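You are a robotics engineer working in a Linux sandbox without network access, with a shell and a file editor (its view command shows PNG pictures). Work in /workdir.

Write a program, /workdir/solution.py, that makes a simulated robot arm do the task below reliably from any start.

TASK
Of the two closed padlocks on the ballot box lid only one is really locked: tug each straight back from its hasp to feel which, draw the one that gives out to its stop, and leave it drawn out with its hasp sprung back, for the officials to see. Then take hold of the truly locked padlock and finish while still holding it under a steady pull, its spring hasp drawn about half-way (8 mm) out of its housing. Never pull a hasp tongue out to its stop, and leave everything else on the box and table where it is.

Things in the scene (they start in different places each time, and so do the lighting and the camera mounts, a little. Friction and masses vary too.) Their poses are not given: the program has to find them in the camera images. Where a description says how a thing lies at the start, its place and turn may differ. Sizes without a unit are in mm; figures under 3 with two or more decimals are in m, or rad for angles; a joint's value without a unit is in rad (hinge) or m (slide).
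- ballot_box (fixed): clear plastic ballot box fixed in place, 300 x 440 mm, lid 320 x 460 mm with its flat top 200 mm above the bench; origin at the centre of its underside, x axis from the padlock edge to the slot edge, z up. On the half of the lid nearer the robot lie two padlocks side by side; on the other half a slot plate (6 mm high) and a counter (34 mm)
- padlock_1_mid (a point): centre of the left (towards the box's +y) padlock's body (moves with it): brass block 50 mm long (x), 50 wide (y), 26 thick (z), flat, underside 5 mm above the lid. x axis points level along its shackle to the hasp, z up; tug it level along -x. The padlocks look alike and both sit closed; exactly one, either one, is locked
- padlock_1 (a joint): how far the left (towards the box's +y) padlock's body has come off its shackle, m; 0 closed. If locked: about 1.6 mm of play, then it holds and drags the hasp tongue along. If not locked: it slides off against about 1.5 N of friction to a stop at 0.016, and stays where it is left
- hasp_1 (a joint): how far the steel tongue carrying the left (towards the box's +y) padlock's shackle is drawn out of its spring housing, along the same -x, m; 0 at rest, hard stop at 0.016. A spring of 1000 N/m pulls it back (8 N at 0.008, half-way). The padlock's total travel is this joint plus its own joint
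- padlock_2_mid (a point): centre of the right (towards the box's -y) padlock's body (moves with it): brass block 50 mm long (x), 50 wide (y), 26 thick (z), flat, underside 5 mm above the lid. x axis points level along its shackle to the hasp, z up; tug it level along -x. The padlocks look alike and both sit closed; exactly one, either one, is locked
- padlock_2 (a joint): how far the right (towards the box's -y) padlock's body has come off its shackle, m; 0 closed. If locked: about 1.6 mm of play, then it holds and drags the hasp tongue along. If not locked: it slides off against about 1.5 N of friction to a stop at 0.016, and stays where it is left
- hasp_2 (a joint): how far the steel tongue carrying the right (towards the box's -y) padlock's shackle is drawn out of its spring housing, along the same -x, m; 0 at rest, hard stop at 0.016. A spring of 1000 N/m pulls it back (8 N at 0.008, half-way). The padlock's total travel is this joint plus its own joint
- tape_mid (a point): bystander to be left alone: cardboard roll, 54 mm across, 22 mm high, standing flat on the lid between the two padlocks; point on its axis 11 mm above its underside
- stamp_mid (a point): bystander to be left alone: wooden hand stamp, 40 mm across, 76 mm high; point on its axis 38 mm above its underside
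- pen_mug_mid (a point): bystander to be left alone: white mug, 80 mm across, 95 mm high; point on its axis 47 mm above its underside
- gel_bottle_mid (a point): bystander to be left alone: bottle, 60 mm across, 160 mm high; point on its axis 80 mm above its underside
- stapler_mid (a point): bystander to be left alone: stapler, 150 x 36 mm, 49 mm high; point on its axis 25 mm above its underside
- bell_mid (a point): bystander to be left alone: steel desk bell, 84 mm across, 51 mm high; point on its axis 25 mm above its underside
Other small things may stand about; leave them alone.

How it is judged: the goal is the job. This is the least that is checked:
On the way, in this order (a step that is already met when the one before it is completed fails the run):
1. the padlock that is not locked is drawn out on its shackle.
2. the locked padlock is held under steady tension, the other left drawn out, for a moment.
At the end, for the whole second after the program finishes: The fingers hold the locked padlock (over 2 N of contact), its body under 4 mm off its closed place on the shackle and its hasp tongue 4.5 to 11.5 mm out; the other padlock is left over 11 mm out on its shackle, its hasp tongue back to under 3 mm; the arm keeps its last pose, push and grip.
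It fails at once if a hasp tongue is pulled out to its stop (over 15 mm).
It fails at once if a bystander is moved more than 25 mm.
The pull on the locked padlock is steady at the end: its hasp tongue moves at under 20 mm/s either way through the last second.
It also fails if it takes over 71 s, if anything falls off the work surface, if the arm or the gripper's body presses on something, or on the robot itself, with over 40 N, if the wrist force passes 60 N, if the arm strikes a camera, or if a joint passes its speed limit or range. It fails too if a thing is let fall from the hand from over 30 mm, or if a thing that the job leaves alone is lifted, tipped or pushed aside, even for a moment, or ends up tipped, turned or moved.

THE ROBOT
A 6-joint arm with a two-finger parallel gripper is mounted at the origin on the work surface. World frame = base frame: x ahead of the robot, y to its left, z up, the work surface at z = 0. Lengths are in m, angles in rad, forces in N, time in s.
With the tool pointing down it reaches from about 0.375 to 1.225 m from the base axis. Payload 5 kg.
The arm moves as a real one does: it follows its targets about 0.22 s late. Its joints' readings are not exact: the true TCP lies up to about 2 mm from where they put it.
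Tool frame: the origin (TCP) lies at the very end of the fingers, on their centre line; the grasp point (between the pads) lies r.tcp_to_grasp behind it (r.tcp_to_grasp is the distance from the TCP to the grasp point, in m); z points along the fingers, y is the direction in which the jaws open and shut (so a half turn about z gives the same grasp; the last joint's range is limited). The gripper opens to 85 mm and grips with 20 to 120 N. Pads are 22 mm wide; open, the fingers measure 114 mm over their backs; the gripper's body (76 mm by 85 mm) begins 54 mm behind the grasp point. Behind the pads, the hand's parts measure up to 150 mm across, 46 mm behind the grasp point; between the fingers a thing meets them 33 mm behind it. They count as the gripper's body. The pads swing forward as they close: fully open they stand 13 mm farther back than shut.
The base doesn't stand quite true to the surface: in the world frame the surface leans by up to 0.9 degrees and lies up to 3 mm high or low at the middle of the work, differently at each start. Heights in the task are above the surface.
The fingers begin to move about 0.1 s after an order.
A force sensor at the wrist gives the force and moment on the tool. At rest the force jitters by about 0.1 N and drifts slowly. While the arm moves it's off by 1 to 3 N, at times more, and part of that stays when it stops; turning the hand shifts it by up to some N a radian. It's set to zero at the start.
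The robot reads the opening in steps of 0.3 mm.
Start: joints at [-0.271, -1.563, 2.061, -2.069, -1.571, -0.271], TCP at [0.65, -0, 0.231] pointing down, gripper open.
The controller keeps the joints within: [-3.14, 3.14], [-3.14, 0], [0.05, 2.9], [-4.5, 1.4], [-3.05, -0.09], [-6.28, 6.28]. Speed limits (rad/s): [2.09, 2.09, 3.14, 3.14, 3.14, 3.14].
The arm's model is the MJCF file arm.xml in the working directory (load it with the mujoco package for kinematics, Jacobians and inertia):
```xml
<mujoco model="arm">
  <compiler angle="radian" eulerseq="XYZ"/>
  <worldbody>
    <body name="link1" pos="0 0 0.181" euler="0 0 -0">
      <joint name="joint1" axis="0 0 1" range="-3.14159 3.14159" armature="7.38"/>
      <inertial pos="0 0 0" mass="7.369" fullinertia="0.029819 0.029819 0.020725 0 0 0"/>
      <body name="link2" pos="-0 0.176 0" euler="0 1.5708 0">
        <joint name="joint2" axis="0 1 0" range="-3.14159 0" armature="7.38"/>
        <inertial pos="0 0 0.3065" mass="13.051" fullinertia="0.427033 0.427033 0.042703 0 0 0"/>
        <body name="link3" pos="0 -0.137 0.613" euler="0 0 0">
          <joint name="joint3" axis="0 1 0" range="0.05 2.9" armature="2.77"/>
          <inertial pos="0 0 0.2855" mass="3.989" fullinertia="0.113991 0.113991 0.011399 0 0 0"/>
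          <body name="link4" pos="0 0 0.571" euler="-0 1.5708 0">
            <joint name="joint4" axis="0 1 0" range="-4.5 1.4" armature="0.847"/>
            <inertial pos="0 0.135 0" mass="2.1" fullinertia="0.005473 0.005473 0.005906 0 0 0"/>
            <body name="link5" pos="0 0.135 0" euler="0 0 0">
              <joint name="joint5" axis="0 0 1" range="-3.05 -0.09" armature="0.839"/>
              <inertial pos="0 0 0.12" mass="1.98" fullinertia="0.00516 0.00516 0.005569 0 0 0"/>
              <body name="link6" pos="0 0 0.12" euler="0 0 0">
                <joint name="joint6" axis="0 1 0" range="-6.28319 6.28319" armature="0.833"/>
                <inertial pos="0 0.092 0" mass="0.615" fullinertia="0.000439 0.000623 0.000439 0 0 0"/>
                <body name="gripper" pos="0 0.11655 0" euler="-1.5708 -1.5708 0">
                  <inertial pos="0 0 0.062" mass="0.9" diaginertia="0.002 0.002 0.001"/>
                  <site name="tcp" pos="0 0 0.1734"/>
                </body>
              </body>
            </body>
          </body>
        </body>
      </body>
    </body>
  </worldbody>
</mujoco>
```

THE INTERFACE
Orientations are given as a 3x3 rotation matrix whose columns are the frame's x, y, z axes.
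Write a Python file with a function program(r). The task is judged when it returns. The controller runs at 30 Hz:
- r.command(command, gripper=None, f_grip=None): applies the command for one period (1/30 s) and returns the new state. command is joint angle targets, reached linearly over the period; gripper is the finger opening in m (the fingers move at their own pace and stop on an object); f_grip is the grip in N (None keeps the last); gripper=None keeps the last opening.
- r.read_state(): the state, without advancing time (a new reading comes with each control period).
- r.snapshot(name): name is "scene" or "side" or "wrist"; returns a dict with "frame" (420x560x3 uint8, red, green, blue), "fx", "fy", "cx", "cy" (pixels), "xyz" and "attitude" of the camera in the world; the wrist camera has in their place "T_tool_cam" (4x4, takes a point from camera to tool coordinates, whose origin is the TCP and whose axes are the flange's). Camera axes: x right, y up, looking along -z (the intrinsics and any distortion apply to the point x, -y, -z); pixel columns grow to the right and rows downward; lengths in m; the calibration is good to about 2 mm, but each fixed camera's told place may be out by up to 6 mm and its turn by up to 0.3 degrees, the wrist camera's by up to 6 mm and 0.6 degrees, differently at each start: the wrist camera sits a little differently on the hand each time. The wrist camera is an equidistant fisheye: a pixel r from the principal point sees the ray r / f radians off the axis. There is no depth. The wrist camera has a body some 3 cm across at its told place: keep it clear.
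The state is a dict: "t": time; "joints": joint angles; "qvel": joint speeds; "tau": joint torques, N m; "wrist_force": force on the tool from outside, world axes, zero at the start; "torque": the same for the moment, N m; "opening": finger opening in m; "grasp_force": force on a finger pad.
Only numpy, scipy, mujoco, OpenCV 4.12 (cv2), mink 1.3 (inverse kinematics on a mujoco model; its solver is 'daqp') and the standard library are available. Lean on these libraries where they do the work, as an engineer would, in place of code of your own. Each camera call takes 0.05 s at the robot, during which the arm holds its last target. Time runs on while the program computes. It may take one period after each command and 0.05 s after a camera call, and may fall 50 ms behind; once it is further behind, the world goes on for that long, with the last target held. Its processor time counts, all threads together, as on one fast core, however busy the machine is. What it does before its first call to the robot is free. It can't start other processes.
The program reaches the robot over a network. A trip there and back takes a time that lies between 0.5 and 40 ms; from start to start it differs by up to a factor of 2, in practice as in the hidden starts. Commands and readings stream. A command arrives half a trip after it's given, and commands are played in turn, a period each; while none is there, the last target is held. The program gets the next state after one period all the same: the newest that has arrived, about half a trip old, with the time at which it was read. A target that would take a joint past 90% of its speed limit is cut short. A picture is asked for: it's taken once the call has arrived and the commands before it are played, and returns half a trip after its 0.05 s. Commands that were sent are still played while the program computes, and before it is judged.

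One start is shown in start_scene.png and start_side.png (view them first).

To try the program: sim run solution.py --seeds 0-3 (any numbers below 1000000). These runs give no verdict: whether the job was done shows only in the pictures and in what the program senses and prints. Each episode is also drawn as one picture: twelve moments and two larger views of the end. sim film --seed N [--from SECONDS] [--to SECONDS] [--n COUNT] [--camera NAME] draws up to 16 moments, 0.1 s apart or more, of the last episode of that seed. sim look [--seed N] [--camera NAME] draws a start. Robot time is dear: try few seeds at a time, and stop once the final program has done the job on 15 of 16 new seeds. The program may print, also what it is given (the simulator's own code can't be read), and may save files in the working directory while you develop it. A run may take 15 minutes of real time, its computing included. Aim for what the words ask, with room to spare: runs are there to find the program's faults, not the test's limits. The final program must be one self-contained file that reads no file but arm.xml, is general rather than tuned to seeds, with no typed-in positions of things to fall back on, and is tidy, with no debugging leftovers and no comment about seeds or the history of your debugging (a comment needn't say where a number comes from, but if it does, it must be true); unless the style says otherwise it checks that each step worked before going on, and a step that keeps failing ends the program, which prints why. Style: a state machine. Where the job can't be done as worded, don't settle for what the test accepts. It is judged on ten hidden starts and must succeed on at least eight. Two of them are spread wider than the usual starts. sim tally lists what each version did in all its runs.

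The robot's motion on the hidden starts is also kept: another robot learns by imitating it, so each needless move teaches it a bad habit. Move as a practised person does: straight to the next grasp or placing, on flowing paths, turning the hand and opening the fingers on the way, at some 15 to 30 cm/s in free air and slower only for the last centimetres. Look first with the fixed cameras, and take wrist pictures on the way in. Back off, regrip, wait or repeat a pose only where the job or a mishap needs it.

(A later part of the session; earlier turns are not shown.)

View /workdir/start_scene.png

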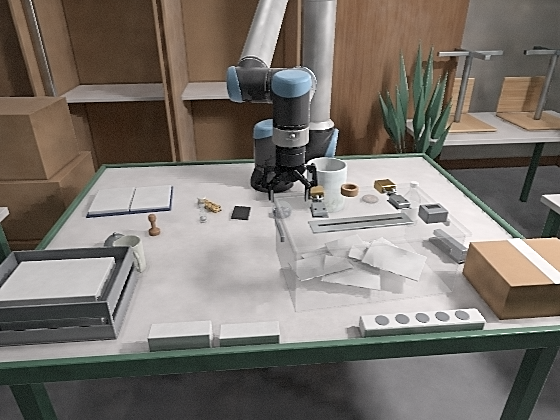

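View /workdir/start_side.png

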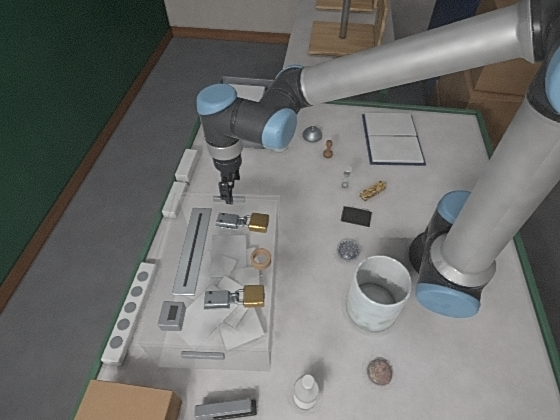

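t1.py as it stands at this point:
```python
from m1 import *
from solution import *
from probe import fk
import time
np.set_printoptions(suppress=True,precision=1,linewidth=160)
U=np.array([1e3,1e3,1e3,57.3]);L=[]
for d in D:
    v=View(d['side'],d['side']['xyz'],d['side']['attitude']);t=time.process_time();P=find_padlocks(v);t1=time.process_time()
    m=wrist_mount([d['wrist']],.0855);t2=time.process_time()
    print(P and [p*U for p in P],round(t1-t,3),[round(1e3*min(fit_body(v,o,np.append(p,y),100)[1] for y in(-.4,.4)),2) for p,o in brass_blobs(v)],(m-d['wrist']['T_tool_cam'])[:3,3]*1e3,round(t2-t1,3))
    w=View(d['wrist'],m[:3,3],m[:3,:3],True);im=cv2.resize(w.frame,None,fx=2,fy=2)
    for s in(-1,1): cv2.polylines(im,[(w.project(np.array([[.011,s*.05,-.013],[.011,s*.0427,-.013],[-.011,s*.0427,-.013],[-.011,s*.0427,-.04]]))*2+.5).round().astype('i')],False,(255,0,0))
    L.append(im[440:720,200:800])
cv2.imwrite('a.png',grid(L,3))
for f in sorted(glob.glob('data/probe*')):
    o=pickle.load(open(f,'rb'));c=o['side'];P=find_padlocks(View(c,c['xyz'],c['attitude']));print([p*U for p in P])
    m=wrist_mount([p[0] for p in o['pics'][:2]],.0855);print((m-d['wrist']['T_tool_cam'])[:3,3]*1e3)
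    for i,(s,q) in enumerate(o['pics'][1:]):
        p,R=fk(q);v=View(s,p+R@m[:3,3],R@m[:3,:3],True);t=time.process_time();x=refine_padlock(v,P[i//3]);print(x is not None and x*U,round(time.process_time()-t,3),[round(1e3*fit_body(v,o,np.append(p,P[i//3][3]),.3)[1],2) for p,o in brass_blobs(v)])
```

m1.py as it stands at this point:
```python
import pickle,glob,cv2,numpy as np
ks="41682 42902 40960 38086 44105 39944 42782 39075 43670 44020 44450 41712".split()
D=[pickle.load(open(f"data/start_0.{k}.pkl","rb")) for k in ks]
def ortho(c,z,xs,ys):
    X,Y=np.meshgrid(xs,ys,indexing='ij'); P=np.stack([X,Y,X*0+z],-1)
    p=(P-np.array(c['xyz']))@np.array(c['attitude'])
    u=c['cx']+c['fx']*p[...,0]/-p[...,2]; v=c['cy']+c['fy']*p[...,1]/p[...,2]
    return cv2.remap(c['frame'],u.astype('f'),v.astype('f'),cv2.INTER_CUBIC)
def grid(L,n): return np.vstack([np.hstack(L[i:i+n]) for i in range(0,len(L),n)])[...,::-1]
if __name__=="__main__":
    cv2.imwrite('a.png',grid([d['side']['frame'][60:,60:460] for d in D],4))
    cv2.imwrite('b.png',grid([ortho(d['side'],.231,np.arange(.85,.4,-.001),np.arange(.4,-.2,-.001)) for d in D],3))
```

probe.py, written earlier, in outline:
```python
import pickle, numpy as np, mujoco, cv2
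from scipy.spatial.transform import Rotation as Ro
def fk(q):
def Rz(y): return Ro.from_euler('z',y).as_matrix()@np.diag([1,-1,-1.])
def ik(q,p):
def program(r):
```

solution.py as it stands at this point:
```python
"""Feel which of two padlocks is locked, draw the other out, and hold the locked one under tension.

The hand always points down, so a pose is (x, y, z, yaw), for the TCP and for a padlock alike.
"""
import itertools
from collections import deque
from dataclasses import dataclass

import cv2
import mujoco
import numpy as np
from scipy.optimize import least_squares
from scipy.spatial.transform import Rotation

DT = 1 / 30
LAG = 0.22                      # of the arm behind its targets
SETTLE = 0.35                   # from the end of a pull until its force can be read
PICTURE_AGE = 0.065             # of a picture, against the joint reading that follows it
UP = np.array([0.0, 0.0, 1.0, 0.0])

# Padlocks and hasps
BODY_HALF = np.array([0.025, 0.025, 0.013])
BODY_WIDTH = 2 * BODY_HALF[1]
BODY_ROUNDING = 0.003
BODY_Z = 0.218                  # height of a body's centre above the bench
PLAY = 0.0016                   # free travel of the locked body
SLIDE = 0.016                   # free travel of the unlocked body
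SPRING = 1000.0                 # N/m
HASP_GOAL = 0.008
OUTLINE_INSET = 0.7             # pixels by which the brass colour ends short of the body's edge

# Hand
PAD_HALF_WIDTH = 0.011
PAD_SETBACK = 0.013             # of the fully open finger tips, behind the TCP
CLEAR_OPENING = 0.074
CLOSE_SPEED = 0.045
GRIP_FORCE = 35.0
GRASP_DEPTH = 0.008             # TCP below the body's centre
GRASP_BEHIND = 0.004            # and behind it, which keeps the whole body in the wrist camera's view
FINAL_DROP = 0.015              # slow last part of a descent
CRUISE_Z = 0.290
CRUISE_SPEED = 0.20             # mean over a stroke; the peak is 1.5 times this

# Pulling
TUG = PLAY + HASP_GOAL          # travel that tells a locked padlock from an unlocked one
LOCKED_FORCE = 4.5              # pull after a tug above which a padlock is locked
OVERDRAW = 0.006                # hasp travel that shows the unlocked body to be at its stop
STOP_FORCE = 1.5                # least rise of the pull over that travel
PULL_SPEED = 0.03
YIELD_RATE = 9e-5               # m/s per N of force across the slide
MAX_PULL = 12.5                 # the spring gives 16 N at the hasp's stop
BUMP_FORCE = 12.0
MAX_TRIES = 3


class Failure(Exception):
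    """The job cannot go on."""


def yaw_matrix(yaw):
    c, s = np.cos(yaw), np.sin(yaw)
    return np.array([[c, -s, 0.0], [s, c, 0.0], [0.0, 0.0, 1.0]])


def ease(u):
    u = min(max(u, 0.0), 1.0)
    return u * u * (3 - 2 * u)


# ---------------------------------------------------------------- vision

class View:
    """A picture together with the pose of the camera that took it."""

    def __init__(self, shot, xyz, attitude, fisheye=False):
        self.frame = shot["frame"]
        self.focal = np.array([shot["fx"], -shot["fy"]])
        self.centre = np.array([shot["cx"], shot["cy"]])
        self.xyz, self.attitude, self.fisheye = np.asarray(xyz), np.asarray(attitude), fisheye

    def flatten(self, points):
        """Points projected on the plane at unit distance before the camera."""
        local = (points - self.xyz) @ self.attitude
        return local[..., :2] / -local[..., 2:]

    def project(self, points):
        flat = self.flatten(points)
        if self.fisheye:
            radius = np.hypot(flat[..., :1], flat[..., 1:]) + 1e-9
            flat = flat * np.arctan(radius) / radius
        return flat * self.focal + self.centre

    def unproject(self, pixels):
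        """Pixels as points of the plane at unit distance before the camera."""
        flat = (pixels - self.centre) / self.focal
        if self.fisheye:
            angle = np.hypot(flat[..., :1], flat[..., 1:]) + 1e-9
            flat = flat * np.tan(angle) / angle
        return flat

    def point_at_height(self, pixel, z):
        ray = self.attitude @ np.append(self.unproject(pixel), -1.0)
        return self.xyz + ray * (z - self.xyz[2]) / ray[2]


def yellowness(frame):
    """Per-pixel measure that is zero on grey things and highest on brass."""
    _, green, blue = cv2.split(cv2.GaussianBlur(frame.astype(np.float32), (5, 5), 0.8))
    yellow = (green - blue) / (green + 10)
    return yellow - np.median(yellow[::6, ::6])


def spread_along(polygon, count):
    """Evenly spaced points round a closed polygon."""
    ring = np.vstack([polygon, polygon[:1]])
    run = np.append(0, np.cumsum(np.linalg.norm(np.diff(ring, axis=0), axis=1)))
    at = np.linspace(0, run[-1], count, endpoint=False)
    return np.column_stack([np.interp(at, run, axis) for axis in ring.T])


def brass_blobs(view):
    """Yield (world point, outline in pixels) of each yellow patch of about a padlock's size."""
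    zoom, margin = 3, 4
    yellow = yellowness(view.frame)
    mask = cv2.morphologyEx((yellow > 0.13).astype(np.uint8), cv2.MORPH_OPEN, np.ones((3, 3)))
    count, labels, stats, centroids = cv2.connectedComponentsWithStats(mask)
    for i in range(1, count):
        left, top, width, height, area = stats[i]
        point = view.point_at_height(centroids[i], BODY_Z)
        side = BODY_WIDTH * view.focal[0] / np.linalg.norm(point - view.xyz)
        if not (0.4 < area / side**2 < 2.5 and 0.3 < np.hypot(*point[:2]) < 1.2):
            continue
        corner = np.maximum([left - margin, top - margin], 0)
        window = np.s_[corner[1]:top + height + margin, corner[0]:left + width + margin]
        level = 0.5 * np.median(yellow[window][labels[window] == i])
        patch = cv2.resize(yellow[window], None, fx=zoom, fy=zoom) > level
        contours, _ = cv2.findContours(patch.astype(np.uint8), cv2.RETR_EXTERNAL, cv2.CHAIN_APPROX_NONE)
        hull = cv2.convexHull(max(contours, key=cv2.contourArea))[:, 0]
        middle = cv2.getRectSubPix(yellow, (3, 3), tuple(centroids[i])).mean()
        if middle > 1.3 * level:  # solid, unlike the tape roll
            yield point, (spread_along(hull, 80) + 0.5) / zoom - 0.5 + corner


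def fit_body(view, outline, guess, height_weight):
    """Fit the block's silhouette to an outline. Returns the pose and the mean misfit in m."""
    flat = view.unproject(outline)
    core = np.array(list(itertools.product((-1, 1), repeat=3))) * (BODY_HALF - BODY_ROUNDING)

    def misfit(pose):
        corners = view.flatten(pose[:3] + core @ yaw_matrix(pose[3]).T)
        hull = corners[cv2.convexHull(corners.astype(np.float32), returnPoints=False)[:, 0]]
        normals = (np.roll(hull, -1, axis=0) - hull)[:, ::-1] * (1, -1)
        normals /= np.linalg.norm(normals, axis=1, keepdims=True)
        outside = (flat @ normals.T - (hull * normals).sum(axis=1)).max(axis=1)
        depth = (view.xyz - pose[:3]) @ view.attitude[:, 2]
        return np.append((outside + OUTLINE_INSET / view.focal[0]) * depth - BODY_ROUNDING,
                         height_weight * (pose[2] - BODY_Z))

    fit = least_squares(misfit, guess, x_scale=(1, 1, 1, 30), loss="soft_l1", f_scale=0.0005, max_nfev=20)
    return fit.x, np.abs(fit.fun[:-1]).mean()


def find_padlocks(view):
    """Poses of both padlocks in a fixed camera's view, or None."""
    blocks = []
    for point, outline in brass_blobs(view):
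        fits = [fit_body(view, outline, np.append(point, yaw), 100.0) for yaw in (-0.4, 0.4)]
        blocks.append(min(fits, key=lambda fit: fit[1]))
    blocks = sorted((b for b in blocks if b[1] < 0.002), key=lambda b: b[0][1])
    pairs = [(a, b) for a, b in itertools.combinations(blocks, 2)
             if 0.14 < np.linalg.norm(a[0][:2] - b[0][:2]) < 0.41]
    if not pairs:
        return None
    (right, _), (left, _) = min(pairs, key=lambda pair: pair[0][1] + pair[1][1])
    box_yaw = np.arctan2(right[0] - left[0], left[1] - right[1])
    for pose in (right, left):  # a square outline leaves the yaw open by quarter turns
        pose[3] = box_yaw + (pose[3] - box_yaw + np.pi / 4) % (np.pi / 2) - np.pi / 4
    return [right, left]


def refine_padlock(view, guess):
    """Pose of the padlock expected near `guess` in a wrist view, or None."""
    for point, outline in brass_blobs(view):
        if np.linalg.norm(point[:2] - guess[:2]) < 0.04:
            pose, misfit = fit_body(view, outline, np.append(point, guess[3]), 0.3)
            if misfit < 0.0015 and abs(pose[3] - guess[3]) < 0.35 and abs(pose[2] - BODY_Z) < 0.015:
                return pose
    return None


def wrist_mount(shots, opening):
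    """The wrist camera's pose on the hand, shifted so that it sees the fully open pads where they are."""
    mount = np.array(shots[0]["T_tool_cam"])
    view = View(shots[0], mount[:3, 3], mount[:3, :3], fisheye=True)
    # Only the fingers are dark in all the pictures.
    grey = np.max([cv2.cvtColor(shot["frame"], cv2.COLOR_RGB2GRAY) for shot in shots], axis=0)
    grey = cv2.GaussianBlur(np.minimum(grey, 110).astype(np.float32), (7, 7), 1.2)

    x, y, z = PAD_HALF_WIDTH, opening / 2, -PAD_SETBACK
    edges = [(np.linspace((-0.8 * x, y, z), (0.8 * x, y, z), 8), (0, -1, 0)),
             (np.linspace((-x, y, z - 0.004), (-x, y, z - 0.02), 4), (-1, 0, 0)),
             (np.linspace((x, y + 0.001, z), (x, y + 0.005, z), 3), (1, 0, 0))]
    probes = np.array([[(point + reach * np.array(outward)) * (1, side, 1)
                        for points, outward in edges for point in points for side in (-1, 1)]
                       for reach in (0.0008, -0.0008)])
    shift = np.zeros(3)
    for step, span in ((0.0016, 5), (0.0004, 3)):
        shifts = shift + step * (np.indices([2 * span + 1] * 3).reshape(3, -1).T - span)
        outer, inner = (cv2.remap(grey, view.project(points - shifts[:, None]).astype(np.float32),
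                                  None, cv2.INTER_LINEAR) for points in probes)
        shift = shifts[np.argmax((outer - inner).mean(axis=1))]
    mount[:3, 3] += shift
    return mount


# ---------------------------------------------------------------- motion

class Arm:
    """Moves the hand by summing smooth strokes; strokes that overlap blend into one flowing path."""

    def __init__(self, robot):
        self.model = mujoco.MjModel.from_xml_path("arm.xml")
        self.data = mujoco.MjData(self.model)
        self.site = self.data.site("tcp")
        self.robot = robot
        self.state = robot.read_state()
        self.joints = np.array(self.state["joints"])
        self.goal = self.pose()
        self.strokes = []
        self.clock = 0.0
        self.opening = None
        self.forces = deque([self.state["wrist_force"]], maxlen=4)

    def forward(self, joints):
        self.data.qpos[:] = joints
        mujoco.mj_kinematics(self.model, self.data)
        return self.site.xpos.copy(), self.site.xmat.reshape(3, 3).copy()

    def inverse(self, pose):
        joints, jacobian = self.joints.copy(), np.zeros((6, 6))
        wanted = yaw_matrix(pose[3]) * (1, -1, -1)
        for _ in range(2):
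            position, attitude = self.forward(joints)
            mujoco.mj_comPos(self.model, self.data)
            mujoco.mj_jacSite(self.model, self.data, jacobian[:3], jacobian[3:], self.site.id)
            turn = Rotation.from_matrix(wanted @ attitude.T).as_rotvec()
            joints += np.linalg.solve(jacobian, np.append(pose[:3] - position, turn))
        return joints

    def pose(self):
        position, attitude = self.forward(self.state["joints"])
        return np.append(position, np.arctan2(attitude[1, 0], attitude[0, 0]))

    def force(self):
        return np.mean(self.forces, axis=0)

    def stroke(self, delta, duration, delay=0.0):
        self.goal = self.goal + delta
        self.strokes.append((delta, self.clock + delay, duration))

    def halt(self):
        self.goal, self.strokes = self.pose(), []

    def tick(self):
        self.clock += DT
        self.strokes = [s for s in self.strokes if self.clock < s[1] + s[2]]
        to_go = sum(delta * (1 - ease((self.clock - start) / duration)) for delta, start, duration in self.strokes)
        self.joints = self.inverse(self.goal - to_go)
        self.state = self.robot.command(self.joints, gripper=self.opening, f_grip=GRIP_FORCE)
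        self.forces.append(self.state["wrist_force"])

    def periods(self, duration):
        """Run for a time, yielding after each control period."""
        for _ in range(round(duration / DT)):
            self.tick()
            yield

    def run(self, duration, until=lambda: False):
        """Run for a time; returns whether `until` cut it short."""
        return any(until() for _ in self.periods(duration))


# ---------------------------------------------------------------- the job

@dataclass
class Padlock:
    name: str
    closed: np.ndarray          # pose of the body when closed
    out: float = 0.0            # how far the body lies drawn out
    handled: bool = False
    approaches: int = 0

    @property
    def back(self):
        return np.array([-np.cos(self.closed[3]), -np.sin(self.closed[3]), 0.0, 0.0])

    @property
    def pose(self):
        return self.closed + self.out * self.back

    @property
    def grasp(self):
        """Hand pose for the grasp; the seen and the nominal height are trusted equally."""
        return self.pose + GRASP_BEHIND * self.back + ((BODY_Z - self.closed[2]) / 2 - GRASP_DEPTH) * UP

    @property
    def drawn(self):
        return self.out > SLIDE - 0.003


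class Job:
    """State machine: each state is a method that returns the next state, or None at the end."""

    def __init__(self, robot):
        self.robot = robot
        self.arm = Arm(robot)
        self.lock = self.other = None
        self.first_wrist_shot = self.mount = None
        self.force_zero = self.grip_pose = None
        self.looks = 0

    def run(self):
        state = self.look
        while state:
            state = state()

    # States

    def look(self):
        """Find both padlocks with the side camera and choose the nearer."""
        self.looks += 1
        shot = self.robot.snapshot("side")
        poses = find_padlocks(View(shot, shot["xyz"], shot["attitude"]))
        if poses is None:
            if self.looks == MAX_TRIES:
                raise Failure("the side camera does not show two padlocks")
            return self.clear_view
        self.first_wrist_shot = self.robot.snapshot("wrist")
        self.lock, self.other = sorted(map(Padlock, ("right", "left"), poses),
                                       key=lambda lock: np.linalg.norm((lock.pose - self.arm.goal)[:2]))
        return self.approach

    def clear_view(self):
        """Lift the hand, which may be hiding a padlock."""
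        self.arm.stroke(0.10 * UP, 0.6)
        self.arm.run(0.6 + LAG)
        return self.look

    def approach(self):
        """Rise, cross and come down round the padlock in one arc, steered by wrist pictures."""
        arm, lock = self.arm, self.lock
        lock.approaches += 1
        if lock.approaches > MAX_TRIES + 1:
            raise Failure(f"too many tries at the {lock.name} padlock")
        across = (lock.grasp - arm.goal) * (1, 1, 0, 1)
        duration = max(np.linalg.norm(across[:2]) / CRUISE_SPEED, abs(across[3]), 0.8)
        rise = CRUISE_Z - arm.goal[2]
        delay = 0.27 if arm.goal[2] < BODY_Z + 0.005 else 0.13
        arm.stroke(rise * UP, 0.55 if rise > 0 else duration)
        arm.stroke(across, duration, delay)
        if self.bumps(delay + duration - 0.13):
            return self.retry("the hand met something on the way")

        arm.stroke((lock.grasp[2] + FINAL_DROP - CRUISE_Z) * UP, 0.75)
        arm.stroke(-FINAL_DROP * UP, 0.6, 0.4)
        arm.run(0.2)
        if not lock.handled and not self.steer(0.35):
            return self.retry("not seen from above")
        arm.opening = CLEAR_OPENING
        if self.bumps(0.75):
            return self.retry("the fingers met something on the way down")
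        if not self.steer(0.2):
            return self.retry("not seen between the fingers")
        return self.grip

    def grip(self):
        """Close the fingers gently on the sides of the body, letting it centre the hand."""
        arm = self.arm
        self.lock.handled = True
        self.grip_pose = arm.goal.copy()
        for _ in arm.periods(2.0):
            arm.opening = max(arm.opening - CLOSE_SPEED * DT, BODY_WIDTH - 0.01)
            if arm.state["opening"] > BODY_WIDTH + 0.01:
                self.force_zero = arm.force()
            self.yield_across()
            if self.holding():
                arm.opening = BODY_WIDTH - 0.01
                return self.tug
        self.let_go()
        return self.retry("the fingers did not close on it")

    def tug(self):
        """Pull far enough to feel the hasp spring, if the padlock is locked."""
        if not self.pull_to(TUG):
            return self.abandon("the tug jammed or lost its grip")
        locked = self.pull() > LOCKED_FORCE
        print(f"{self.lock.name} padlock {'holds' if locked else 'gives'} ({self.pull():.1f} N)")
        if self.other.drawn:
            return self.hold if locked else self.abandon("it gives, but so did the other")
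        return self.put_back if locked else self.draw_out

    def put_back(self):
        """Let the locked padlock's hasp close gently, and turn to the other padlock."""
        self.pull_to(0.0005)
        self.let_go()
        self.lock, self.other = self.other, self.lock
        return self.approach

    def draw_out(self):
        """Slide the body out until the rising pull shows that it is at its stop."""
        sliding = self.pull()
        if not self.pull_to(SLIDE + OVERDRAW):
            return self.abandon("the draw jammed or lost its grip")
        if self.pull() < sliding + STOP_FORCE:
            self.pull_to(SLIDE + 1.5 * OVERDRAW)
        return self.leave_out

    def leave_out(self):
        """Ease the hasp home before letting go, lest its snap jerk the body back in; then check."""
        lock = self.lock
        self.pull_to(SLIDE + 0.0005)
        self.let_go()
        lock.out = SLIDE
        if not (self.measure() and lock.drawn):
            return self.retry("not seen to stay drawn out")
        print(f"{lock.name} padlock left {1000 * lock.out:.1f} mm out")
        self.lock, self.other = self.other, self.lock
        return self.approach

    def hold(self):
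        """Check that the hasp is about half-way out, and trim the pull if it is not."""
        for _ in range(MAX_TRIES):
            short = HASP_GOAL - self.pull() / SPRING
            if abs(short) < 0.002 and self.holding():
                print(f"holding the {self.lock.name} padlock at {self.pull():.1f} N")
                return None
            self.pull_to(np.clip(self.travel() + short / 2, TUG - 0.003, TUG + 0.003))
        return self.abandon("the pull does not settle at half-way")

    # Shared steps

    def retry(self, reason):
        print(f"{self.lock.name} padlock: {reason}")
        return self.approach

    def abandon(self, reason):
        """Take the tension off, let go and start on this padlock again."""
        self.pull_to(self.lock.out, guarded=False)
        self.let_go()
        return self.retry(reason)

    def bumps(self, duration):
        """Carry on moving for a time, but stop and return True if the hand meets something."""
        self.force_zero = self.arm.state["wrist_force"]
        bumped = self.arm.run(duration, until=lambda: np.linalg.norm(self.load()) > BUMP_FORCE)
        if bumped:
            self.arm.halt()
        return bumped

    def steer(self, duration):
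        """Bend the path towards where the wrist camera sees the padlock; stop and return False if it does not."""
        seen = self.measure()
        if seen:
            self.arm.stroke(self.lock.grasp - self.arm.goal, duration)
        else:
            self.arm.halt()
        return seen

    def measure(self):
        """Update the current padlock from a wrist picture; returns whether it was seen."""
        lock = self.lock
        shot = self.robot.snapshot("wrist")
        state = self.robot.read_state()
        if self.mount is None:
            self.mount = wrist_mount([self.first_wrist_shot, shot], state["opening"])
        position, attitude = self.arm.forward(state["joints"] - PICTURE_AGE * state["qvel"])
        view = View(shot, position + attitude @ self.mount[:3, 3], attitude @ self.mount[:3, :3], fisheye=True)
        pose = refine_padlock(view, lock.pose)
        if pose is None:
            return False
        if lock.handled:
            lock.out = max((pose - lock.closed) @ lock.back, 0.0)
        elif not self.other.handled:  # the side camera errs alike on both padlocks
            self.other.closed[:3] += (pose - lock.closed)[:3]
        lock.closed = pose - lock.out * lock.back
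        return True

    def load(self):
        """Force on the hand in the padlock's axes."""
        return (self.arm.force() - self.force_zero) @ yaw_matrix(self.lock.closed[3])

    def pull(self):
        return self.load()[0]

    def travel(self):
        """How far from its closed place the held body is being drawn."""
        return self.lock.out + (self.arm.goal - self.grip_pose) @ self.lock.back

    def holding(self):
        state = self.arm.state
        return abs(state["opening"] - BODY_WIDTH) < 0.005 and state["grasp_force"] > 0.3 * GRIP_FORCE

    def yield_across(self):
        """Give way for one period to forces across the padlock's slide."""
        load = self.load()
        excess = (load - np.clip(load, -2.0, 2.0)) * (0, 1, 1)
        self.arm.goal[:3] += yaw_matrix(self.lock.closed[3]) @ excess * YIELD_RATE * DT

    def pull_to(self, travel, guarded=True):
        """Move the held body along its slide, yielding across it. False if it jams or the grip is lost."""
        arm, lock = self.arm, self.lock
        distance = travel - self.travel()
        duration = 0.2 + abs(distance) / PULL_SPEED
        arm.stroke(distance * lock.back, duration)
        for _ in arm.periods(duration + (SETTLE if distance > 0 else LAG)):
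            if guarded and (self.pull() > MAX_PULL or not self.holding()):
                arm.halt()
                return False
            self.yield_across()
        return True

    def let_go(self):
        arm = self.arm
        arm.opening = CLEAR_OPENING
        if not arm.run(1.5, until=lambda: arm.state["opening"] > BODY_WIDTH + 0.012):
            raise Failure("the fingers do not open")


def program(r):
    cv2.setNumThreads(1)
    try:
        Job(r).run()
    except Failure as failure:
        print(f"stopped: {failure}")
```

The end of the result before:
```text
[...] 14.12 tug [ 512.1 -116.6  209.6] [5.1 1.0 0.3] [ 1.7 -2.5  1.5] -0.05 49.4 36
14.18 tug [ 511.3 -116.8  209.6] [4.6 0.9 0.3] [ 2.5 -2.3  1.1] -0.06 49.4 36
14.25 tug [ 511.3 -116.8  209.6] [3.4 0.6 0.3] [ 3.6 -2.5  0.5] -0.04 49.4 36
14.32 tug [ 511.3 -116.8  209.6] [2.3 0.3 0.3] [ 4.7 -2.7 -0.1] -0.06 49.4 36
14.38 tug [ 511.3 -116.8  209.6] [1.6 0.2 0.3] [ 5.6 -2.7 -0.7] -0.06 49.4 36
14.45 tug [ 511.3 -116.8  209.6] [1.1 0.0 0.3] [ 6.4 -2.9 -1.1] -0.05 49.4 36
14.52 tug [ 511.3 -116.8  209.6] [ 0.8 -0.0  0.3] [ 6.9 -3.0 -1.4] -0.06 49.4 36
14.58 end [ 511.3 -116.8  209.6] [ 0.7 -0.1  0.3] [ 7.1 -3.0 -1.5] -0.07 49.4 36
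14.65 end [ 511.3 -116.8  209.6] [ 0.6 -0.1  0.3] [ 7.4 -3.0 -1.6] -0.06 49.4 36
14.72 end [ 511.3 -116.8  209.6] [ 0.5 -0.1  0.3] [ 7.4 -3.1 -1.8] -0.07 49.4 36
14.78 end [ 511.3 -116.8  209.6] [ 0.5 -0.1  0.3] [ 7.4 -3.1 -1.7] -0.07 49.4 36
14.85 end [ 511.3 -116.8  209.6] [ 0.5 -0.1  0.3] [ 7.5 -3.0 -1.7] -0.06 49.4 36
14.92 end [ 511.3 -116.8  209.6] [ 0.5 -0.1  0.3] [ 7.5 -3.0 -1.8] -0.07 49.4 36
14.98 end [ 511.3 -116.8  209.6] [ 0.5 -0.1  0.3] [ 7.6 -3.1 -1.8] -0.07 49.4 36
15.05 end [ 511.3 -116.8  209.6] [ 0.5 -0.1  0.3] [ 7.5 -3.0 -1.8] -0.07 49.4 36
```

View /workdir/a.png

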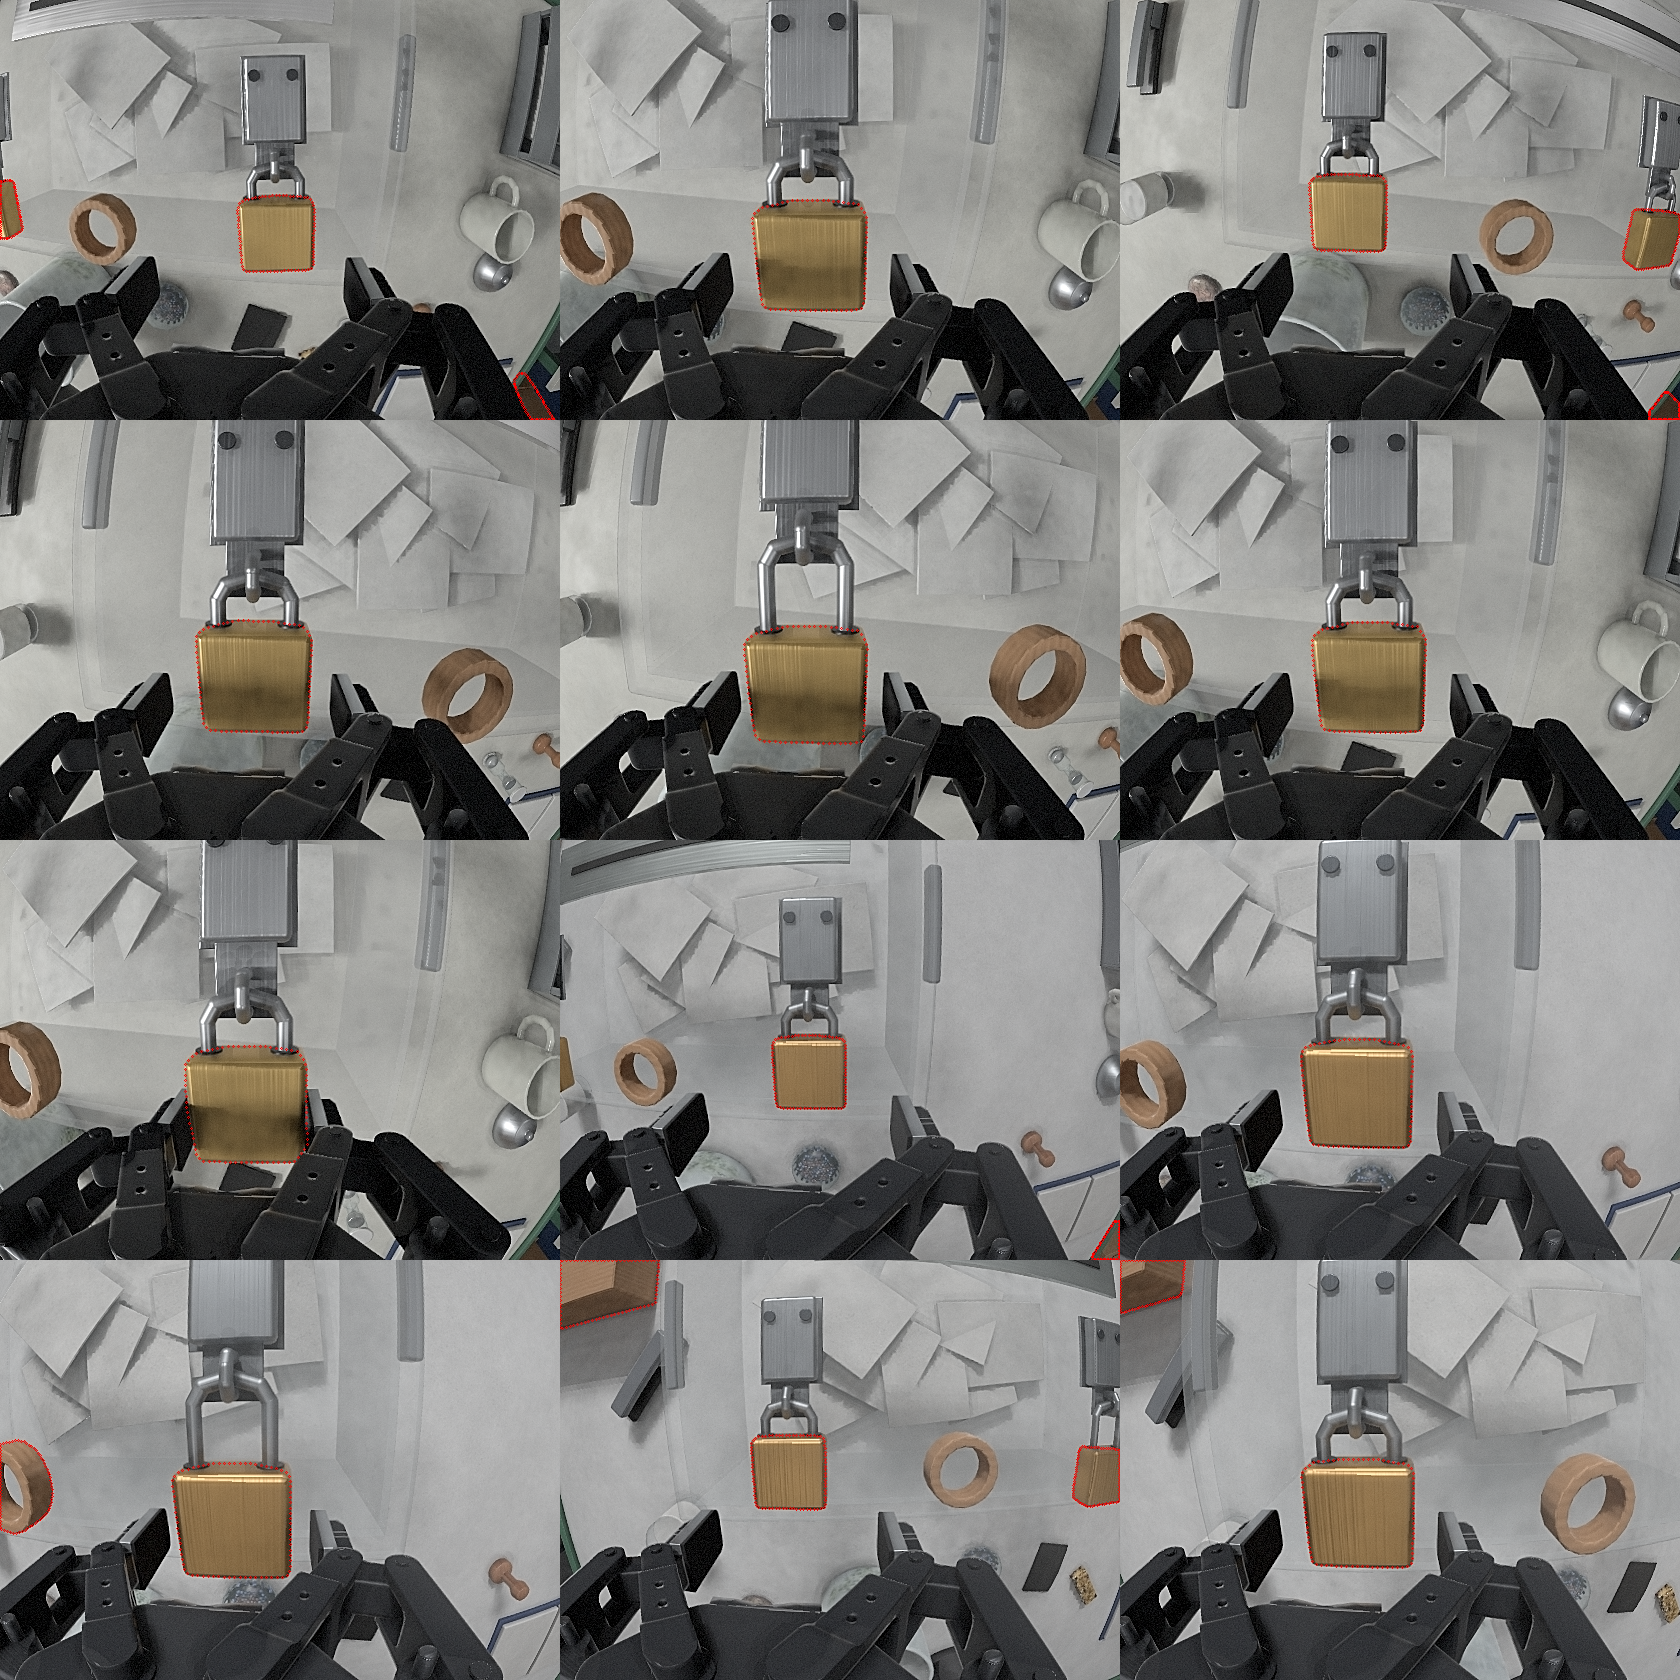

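```bash
cd /workdir; python - <<'E'
s=open('solution.py').read()
def rep(a,b):
    global s
    assert s.count(a)==1,a
    s=s.replace(a,b)
rep("PICTURE_AGE = 0.065","PICTURE_AGE = 0.075")
rep("TUG = PLAY + HASP_GOAL          #","FLEX = 0.0005                   # of the arm under the half-way pull\nTUG = PLAY + HASP_GOAL + FLEX   #")
a=s.index("def brass_blobs"); b=s.index("    pairs = [")
s=s[:a]+'''def brass_blobs(view):
    """Yield (world point, outline in pixels) of each solid yellow patch of about a padlock's size."""
    zoom, margin = 3, 4
    yellow = yellowness(view.frame)
    mask = cv2.morphologyEx((yellow > BRASS_YELLOWNESS).astype(np.uint8), cv2.MORPH_OPEN, np.ones((3, 3)))
    count, labels, stats, centroids = cv2.connectedComponentsWithStats(mask)
    for i in range(1, count):
        left, top, width, height, area = stats[i]
        point = view.point_at_height(centroids[i], BODY_Z)
        side = BODY_WIDTH * view.focal[0] / np.linalg.norm(point - view.xyz)
        if not (0.4 < area / side**2 < 3.0 and 0.3 < np.hypot(*point[:2]) < 1.2):
            continue
        corner = np.maximum([left - margin, top - margin], 0)
        window = np.s_[corner[1]:top + height + margin, corner[0]:left + width + margin]
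        level = 0.5 * np.median(yellow[window][labels[window] == i])
        patch = (cv2.resize(yellow[window], None, fx=zoom, fy=zoom) > level).astype(np.uint8)
        _, radius, _, middle = cv2.minMaxLoc(cv2.distanceTransform(
            cv2.morphologyEx(patch, cv2.MORPH_CLOSE, np.ones((7, 7))), cv2.DIST_L2, 3))
        if radius / zoom > 0.25 * side:
            contours, _ = cv2.findContours(patch, cv2.RETR_EXTERNAL, cv2.CHAIN_APPROX_NONE)
            outline = spread_along(max(contours, key=cv2.contourArea)[:, 0], 160)
            yield view.point_at_height(np.divide(middle, zoom) + corner, BODY_Z), (outline + 0.5) / zoom - 0.5 + corner


def fit_body(view, outline, guess, height_weight):
    """Fit the block's silhouette to an outline. Returns the pose and the mean misfit in m."""
    core = np.array(list(itertools.product((-1, 1), repeat=3))) * (BODY_HALF - BODY_ROUNDING)
    pixel = np.linalg.norm(guess[:3] - view.xyz) / view.focal[0]

    def misfit(pose, flat):
        corners = view.flatten(pose[:3] + core @ yaw_matrix(pose[3]).T)
        hull = corners[cv2.convexHull(corners.astype(np.float32), returnPoints=False)[:, 0]]
        normals = (np.roll(hull, -1, axis=0) - hull)[:, ::-1] * (1, -1)
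        normals /= np.linalg.norm(normals, axis=1, keepdims=True)
        outside = (flat @ normals.T - (hull * normals).sum(axis=1)).max(axis=1)
        depth = (view.xyz - pose[:3]) @ view.attitude[:, 2]
        return np.append((outside + OUTLINE_INSET / view.focal[0]) * depth - BODY_ROUNDING,
                         height_weight * (pose[2] - BODY_Z))

    def solve(start, flat, loss):
        return least_squares(misfit, start, args=(flat,), x_scale=(1, 1, 1, 30), loss=loss, f_scale=pixel,
                             ftol=1e-3, max_nfev=20)

    # A first fit finds the parts of the outline that belong to other yellow things behind the body.
    flat = view.unproject(outline)
    rough = solve(solve(guess, flat, "soft_l1").x, flat, "cauchy")
    own = rough.fun[:-1] < 0.0007 + pixel
    if own.mean() < 0.4:
        return rough.x, np.inf
    # The hull of the rest bridges the notches cut by highlights and by the shackle.
    hull = cv2.convexHull(flat[own].astype(np.float32))[:, 0]
    fit = solve(rough.x, spread_along(hull, 80), "soft_l1")
    return fit.x, np.abs(fit.fun[:-1]).mean()


def find_padlocks(view):
    """Poses of the right and the left padlock in a fixed camera's view, or None."""
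    blocks = []
    for point, outline in brass_blobs(view):
        fits = [fit_body(view, outline, np.append(point, yaw), 100.0) for yaw in (-0.4, 0.4)]
        blocks.append(min(fits, key=lambda fit: fit[1]))
    blocks = sorted((b for b in blocks if b[1] < 0.002), key=lambda b: b[0][1])
'''+s[b:]
rep("OUTLINE_INSET = ","BRASS_YELLOWNESS = 0.12\nOUTLINE_INSET = ")
open('solution.py','w').write(s)
E
OMP_NUM_THREADS=1 python t1.py | sed 's/np.float64//g'
cat > t4.py <<'E'
from m1 import *
from solution import *
from probe import fk
np.set_printoptions(suppress=True,precision=1,linewidth=160)
U=np.array([1e3,1e3,1e3,57.3]);rng=np.random.default_rng(0)
def paste(v,pose,l,w,r):
    f=v.frame;c=v.project(pose[:3]);a=rng.uniform(0,6.3);m=np.zeros(f.shape[:2],'u1')
    cv2.fillPoly(m,[cv2.boxPoints((tuple(c+r*np.array([np.cos(a),np.sin(a)])),(l,w),rng.uniform(0,180))).astype('i')],1)
    g=f.copy();k=(m>0)&(yellowness(f)<.2);g[k]=f[int(c[1]),int(c[0])];v.frame=g
E=[];miss=0
for d in D:
    mk=lambda:View(d['side'],d['side']['xyz'],d['side']['attitude']);P=find_padlocks(mk())
    for _ in range(8):
        v=mk();paste(v,P[0],26,8,15);Q=find_padlocks(v)
        if Q is None:miss+=1
        else:E.append(abs(Q[0]-P[0])*U)
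print('side',miss,len(E),np.percentile(E,[50,90,100],axis=0));E=[];miss=0
for k in glob.glob('data/run_*'):
    o=pickle.load(open(k,'rb'));m=o['mount']
    for n,c,s,a,b in o['pics'][2:-1]:
        p,R=fk(b['joints']);mk=lambda:View(s,p+R@m[:3,3],R@m[:3,:3],True);g=np.r_[p[:2],.218,np.arctan2(R[1,0],R[0,0])];P=refine_padlock(mk(),g)
        for _ in range(8):
            v=mk();paste(v,P,70,28,.025*325/np.linalg.norm(v.xyz-P[:3])+15);Q=refine_padlock(v,g)
            if Q is None:miss+=1
            else:E.append(abs(Q-P)*U)
print('wrist',miss,len(E),np.percentile(E,[50,90,100],axis=0))
E
python t4.py
```

```text
[array([ 522.1, -109.5,  218. ,   14. ]), array([481.5, 142.2, 218. ,  15.6])] 0.027 [(0.69), (0.68)] [ 4.  -0.8  3.6] 0.005
[array([525.9,  10.1, 218. ,   4. ]), array([514.2, 272.1, 218. ,   1.6])] 0.055 [(2.36), (1.1), (0.56), inf] [3.6 5.2 2. ] 0.006
[array([432.8, -84.8, 218. , -31.2]), array([540.7, 141. , 218. , -32.7])] 0.038 [(0.86), (0.75), inf] [5.6 0.  0. ] 0.006
[array([ 434.3, -161.8,  218. ,  -12.1]), array([494.5,  96.7, 218. , -17.5])] 0.037 [inf, (0.74), (0.94)] [-0.4  0.8  3.6] 0.005
[array([520.1, -32.2, 218. ,  15.5]), array([446.3, 206.9, 218. ,  11.2])] 0.038 [(0.6), (0.55), (6.99)] [-0.4  0.8 -3.6] 0.005
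[array([504.5,  -3.1, 218. , -22.6]), array([578.4, 219.2, 218. , -25.2])] 0.025 [(0.66), (0.63)] [-4.4 -0.4 -1.6] 0.005
[array([ 459.9, -108.4,  218. ,    7. ]), array([465.4, 167.1, 218. ,  -4.3])] 0.027 [(0.75), (1.0)] [ 0.4 -1.2  6.8] 0.006
[array([516.3,  57.9, 218. ,  -8. ]), array([538.7, 306.1, 218. ,  -0.2])] 0.023 [(0.62), (0.6)] [0.8 2.8 2.4] 0.005
[array([516.5, -60.7, 218. ,  14.7]), array([441. , 172.2, 218. ,  17.4])] 0.03 [(0.64), (0.58)] [2.8 2.8 2.4] 0.006
[array([ 558. , -119.6,  218. ,   -6.8]), array([567. , 122.8, 218. ,   6.1])] 0.025 [(0.63), (0.61)] [ 0.  -1.6  2.8] 0.005
[array([ 505.1, -110.8,  218. ,  -16.1]), array([560.5,  97.1, 218. ,  -6.5])] 0.029 [(0.63), (0.64)] [ 4.4  4.8 -1.6] 0.005
[array([446.5,  -8.1, 218. , -27.4]), array([568.8, 228.2, 218. , -35.2])] 0.027 [(0.85), (0.67)] [ 4.4 -0.8 -1.2] 0.005
[array([504.5,  -3.1, 218. , -22.7]), array([578.3, 219.3, 218. , -25. ])]
[-4.4 -0.4 -1.6]
[502.1  -3.  212.7 -22.3] 0.009 [(0.57), (3.02), (6.64)]
[501.8  -2.9 212.5 -22.9] 0.01 [(0.64)]
[501.9  -3.1 213.3 -22.3] 0.011 [(0.6)]
[575.9 222.3 215.4 -25.9] 0.01 [(5.54), (0.52), (0.42)]
[575.7 222.3 215.5 -25.6] 0.01 [(6.9), (0.57), (4.05)]
[575.8 222.  216.5 -25.7] 0.01 [(1.33), (0.52)]
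[array([ 459.9, -108.4,  218. ,    7.6]), array([465.4, 167.1, 218. ,  -4.3])]
[ 1.2 -0.8  5.2]
[ 458.8 -107.8  215.2    7.3] 0.009 [(0.48), (1.3)]
[ 458.9 -108.   215.8    7.5] 0.008 [(0.46), (1.18)]
[ 459.1 -108.2  216.7    7.3] 0.01 [(0.44)]
[462.6 168.1 216.3  -2.1] 0.009 [(9.73), (0.6)]
[462.7 167.7 216.8  -2.4] 0.009 [(0.6)]
[463.  167.5 217.9  -2.4] 0.009 [(0.52)]
side 18 78 [[ 2.4  2.9  0.   4.3]
 [21.  21.2  0.  30.8]
 [34.  40.8  0.  40.9]]
wrist 28 60 [[ 0.2  0.1  0.6  0.3]
 [ 1.2  0.4  2.   0.9]
 [ 6.1  2.1 11.6  1.4]]
```

```bash
cd /workdir; python - <<'E'
s=open('solution.py').read()
a=s.index("    def solve("); b=s.index("def find_padlocks")
s=s[:a]+'''    def solve(start, flat, tolerance):
        return least_squares(misfit, start, args=(flat,), x_scale=(1, 1, 1, 30), loss="cauchy",
                             f_scale=tolerance, ftol=1e-4, gtol=None, max_nfev=25)

    # A first fit finds the parts of the outline that belong to other yellow things behind the body.
    flat = view.unproject(outline)
    near = flat[misfit(guess, flat)[:-1] < 0.006]
    rough = solve(guess, near, pixel)
    own = near[rough.fun[:-1] < 0.0007 + pixel]
    if len(own) < 0.3 * len(flat):
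        return rough.x, np.inf
    # The hull of the rest bridges the small notches cut by highlights and by the shackle.
    hull = spread_along(cv2.convexHull(own.astype(np.float32))[:, 0], 80)
    fit = solve(rough.x, hull[cdist(hull, own).min(axis=1) * view.focal[0] < 5], pixel)
    return fit.x, np.abs(fit.fun[:-1]).mean()


'''+s[b:]
s=s.replace("from scipy.spatial.tr","from scipy.spatial.distance import cdist\nfrom scipy.spatial.tr").replace("0.14 < np","0.16 < np")
open('solution.py','w').write(s)
E
python t4.py; OMP_NUM_THREADS=1 python t1.py | sed 's/np.float64//g'
```

```text
side 2 94 [[ 0.6  1.   0.   1.6]
 [ 1.6  2.1  0.   5.2]
 [ 6.2  5.9  0.  22.5]]
wrist 1 87 [[0.3 0.1 0.8 0.3]
 [1.1 0.4 1.9 0.6]
 [1.8 0.8 3.2 1.2]]
[array([ 522.1, -109.5,  218. ,   14. ]), array([481.5, 142.2, 218. ,  15.6])] 0.031 [(0.69), (0.68)] [ 4.  -0.8  3.6] 0.008
[array([525.9,  10.1, 218. ,   4. ]), array([514.2, 272.1, 218. ,   1.6])] 0.049 [inf, (1.09), (0.55), (4.72)] [3.6 5.2 2. ] 0.007
[array([432.8, -84.7, 218. , -31.1]), array([540.6, 141.1, 218. , -32.3])] 0.036 [(0.86), (0.68), inf] [5.6 0.  0. ] 0.007
[array([ 434.4, -161.8,  218. ,  -11.9]), array([494.6,  96.7, 218. , -17.3])] 0.038 [(2.3), (0.74), (0.93)] [-0.4  0.8  3.6] 0.007
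[array([520.1, -32.2, 218. ,  15.5]), array([446.3, 206.9, 218. ,  11.2])] 0.039 [(0.6), (0.55), (4.67)] [-0.4  0.8 -3.6] 0.007
[array([504.5,  -3.1, 218. , -22.6]), array([578.4, 219.3, 218. , -24.3])] 0.027 [(0.66), (0.64)] [-4.4 -0.4 -1.6] 0.007
[array([ 459.9, -108.4,  218. ,    7. ]), array([465.4, 167.1, 218. ,  -4.3])] 0.027 [(0.74), (1.0)] [ 0.4 -1.2  6.8] 0.007
[array([516.4,  57.9, 218. ,  -8. ]), array([538.7, 306.1, 218. ,  -0.2])] 0.026 [(0.61), (0.6)] [0.8 2.8 2.4] 0.007
[array([516.5, -60.7, 218. ,  14.7]), array([441. , 172.2, 218. ,  17.3])] 0.03 [(0.63), (0.58)] [2.8 2.8 2.4] 0.007
[array([ 558. , -119.6,  218. ,   -6.8]), array([567. , 122.8, 218. ,   6.1])] 0.029 [(0.63), (0.61)] [ 0.  -1.6  2.8] 0.007
[array([ 505.1, -110.8,  218. ,  -15.9]), array([560.5,  97.1, 218. ,  -6.4])] 0.031 [(0.63), (0.64)] [ 4.4  4.8 -1.6] 0.007
[array([446.5,  -8.2, 218. , -26.1]), array([568.8, 228.1, 218. , -35. ])] 0.029 [(0.85), (0.67)] [ 4.4 -0.8 -1.2] 0.007
[array([504.5,  -3.1, 218. , -22.7]), array([578.3, 219.3, 218. , -24.2])]
[-4.4 -0.4 -1.6]
[502.4  -3.1 213.2 -22.2] 0.01 [(0.57), (3.34), inf]
[502.8  -3.5 214.2 -22.4] 0.014 [(0.64)]
[502.7  -3.5 214.4 -22.4] 0.011 [(0.6)]
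[576.1 222.2 215.7 -25.8] 0.011 [inf, (0.52), (0.42)]
[576.1 222.  216.2 -25.8] 0.012 [inf, (0.58), (4.03)]
[576.2 221.9 217.  -25.7] 0.011 [(6.03), (0.52)]
[array([ 459.9, -108.3,  218. ,    7.6]), array([465.4, 167.1, 218. ,  -4.2])]
[ 1.2 -0.8  5.2]
[ 458.9 -107.8  215.3    7.5] 0.014 [(0.47), inf]
[ 459.  -108.   216.     7.6] 0.01 [(0.45), inf]
[ 459.3 -108.2  216.9    7.4] 0.012 [(0.42)]
[463.1 168.  217.2  -2.6] 0.01 [inf, (0.61)]
[463.2 167.6 217.7  -2.6] 0.01 [(0.6)]
[463.4 167.4 218.4  -2.5] 0.011 [(0.52)]
```

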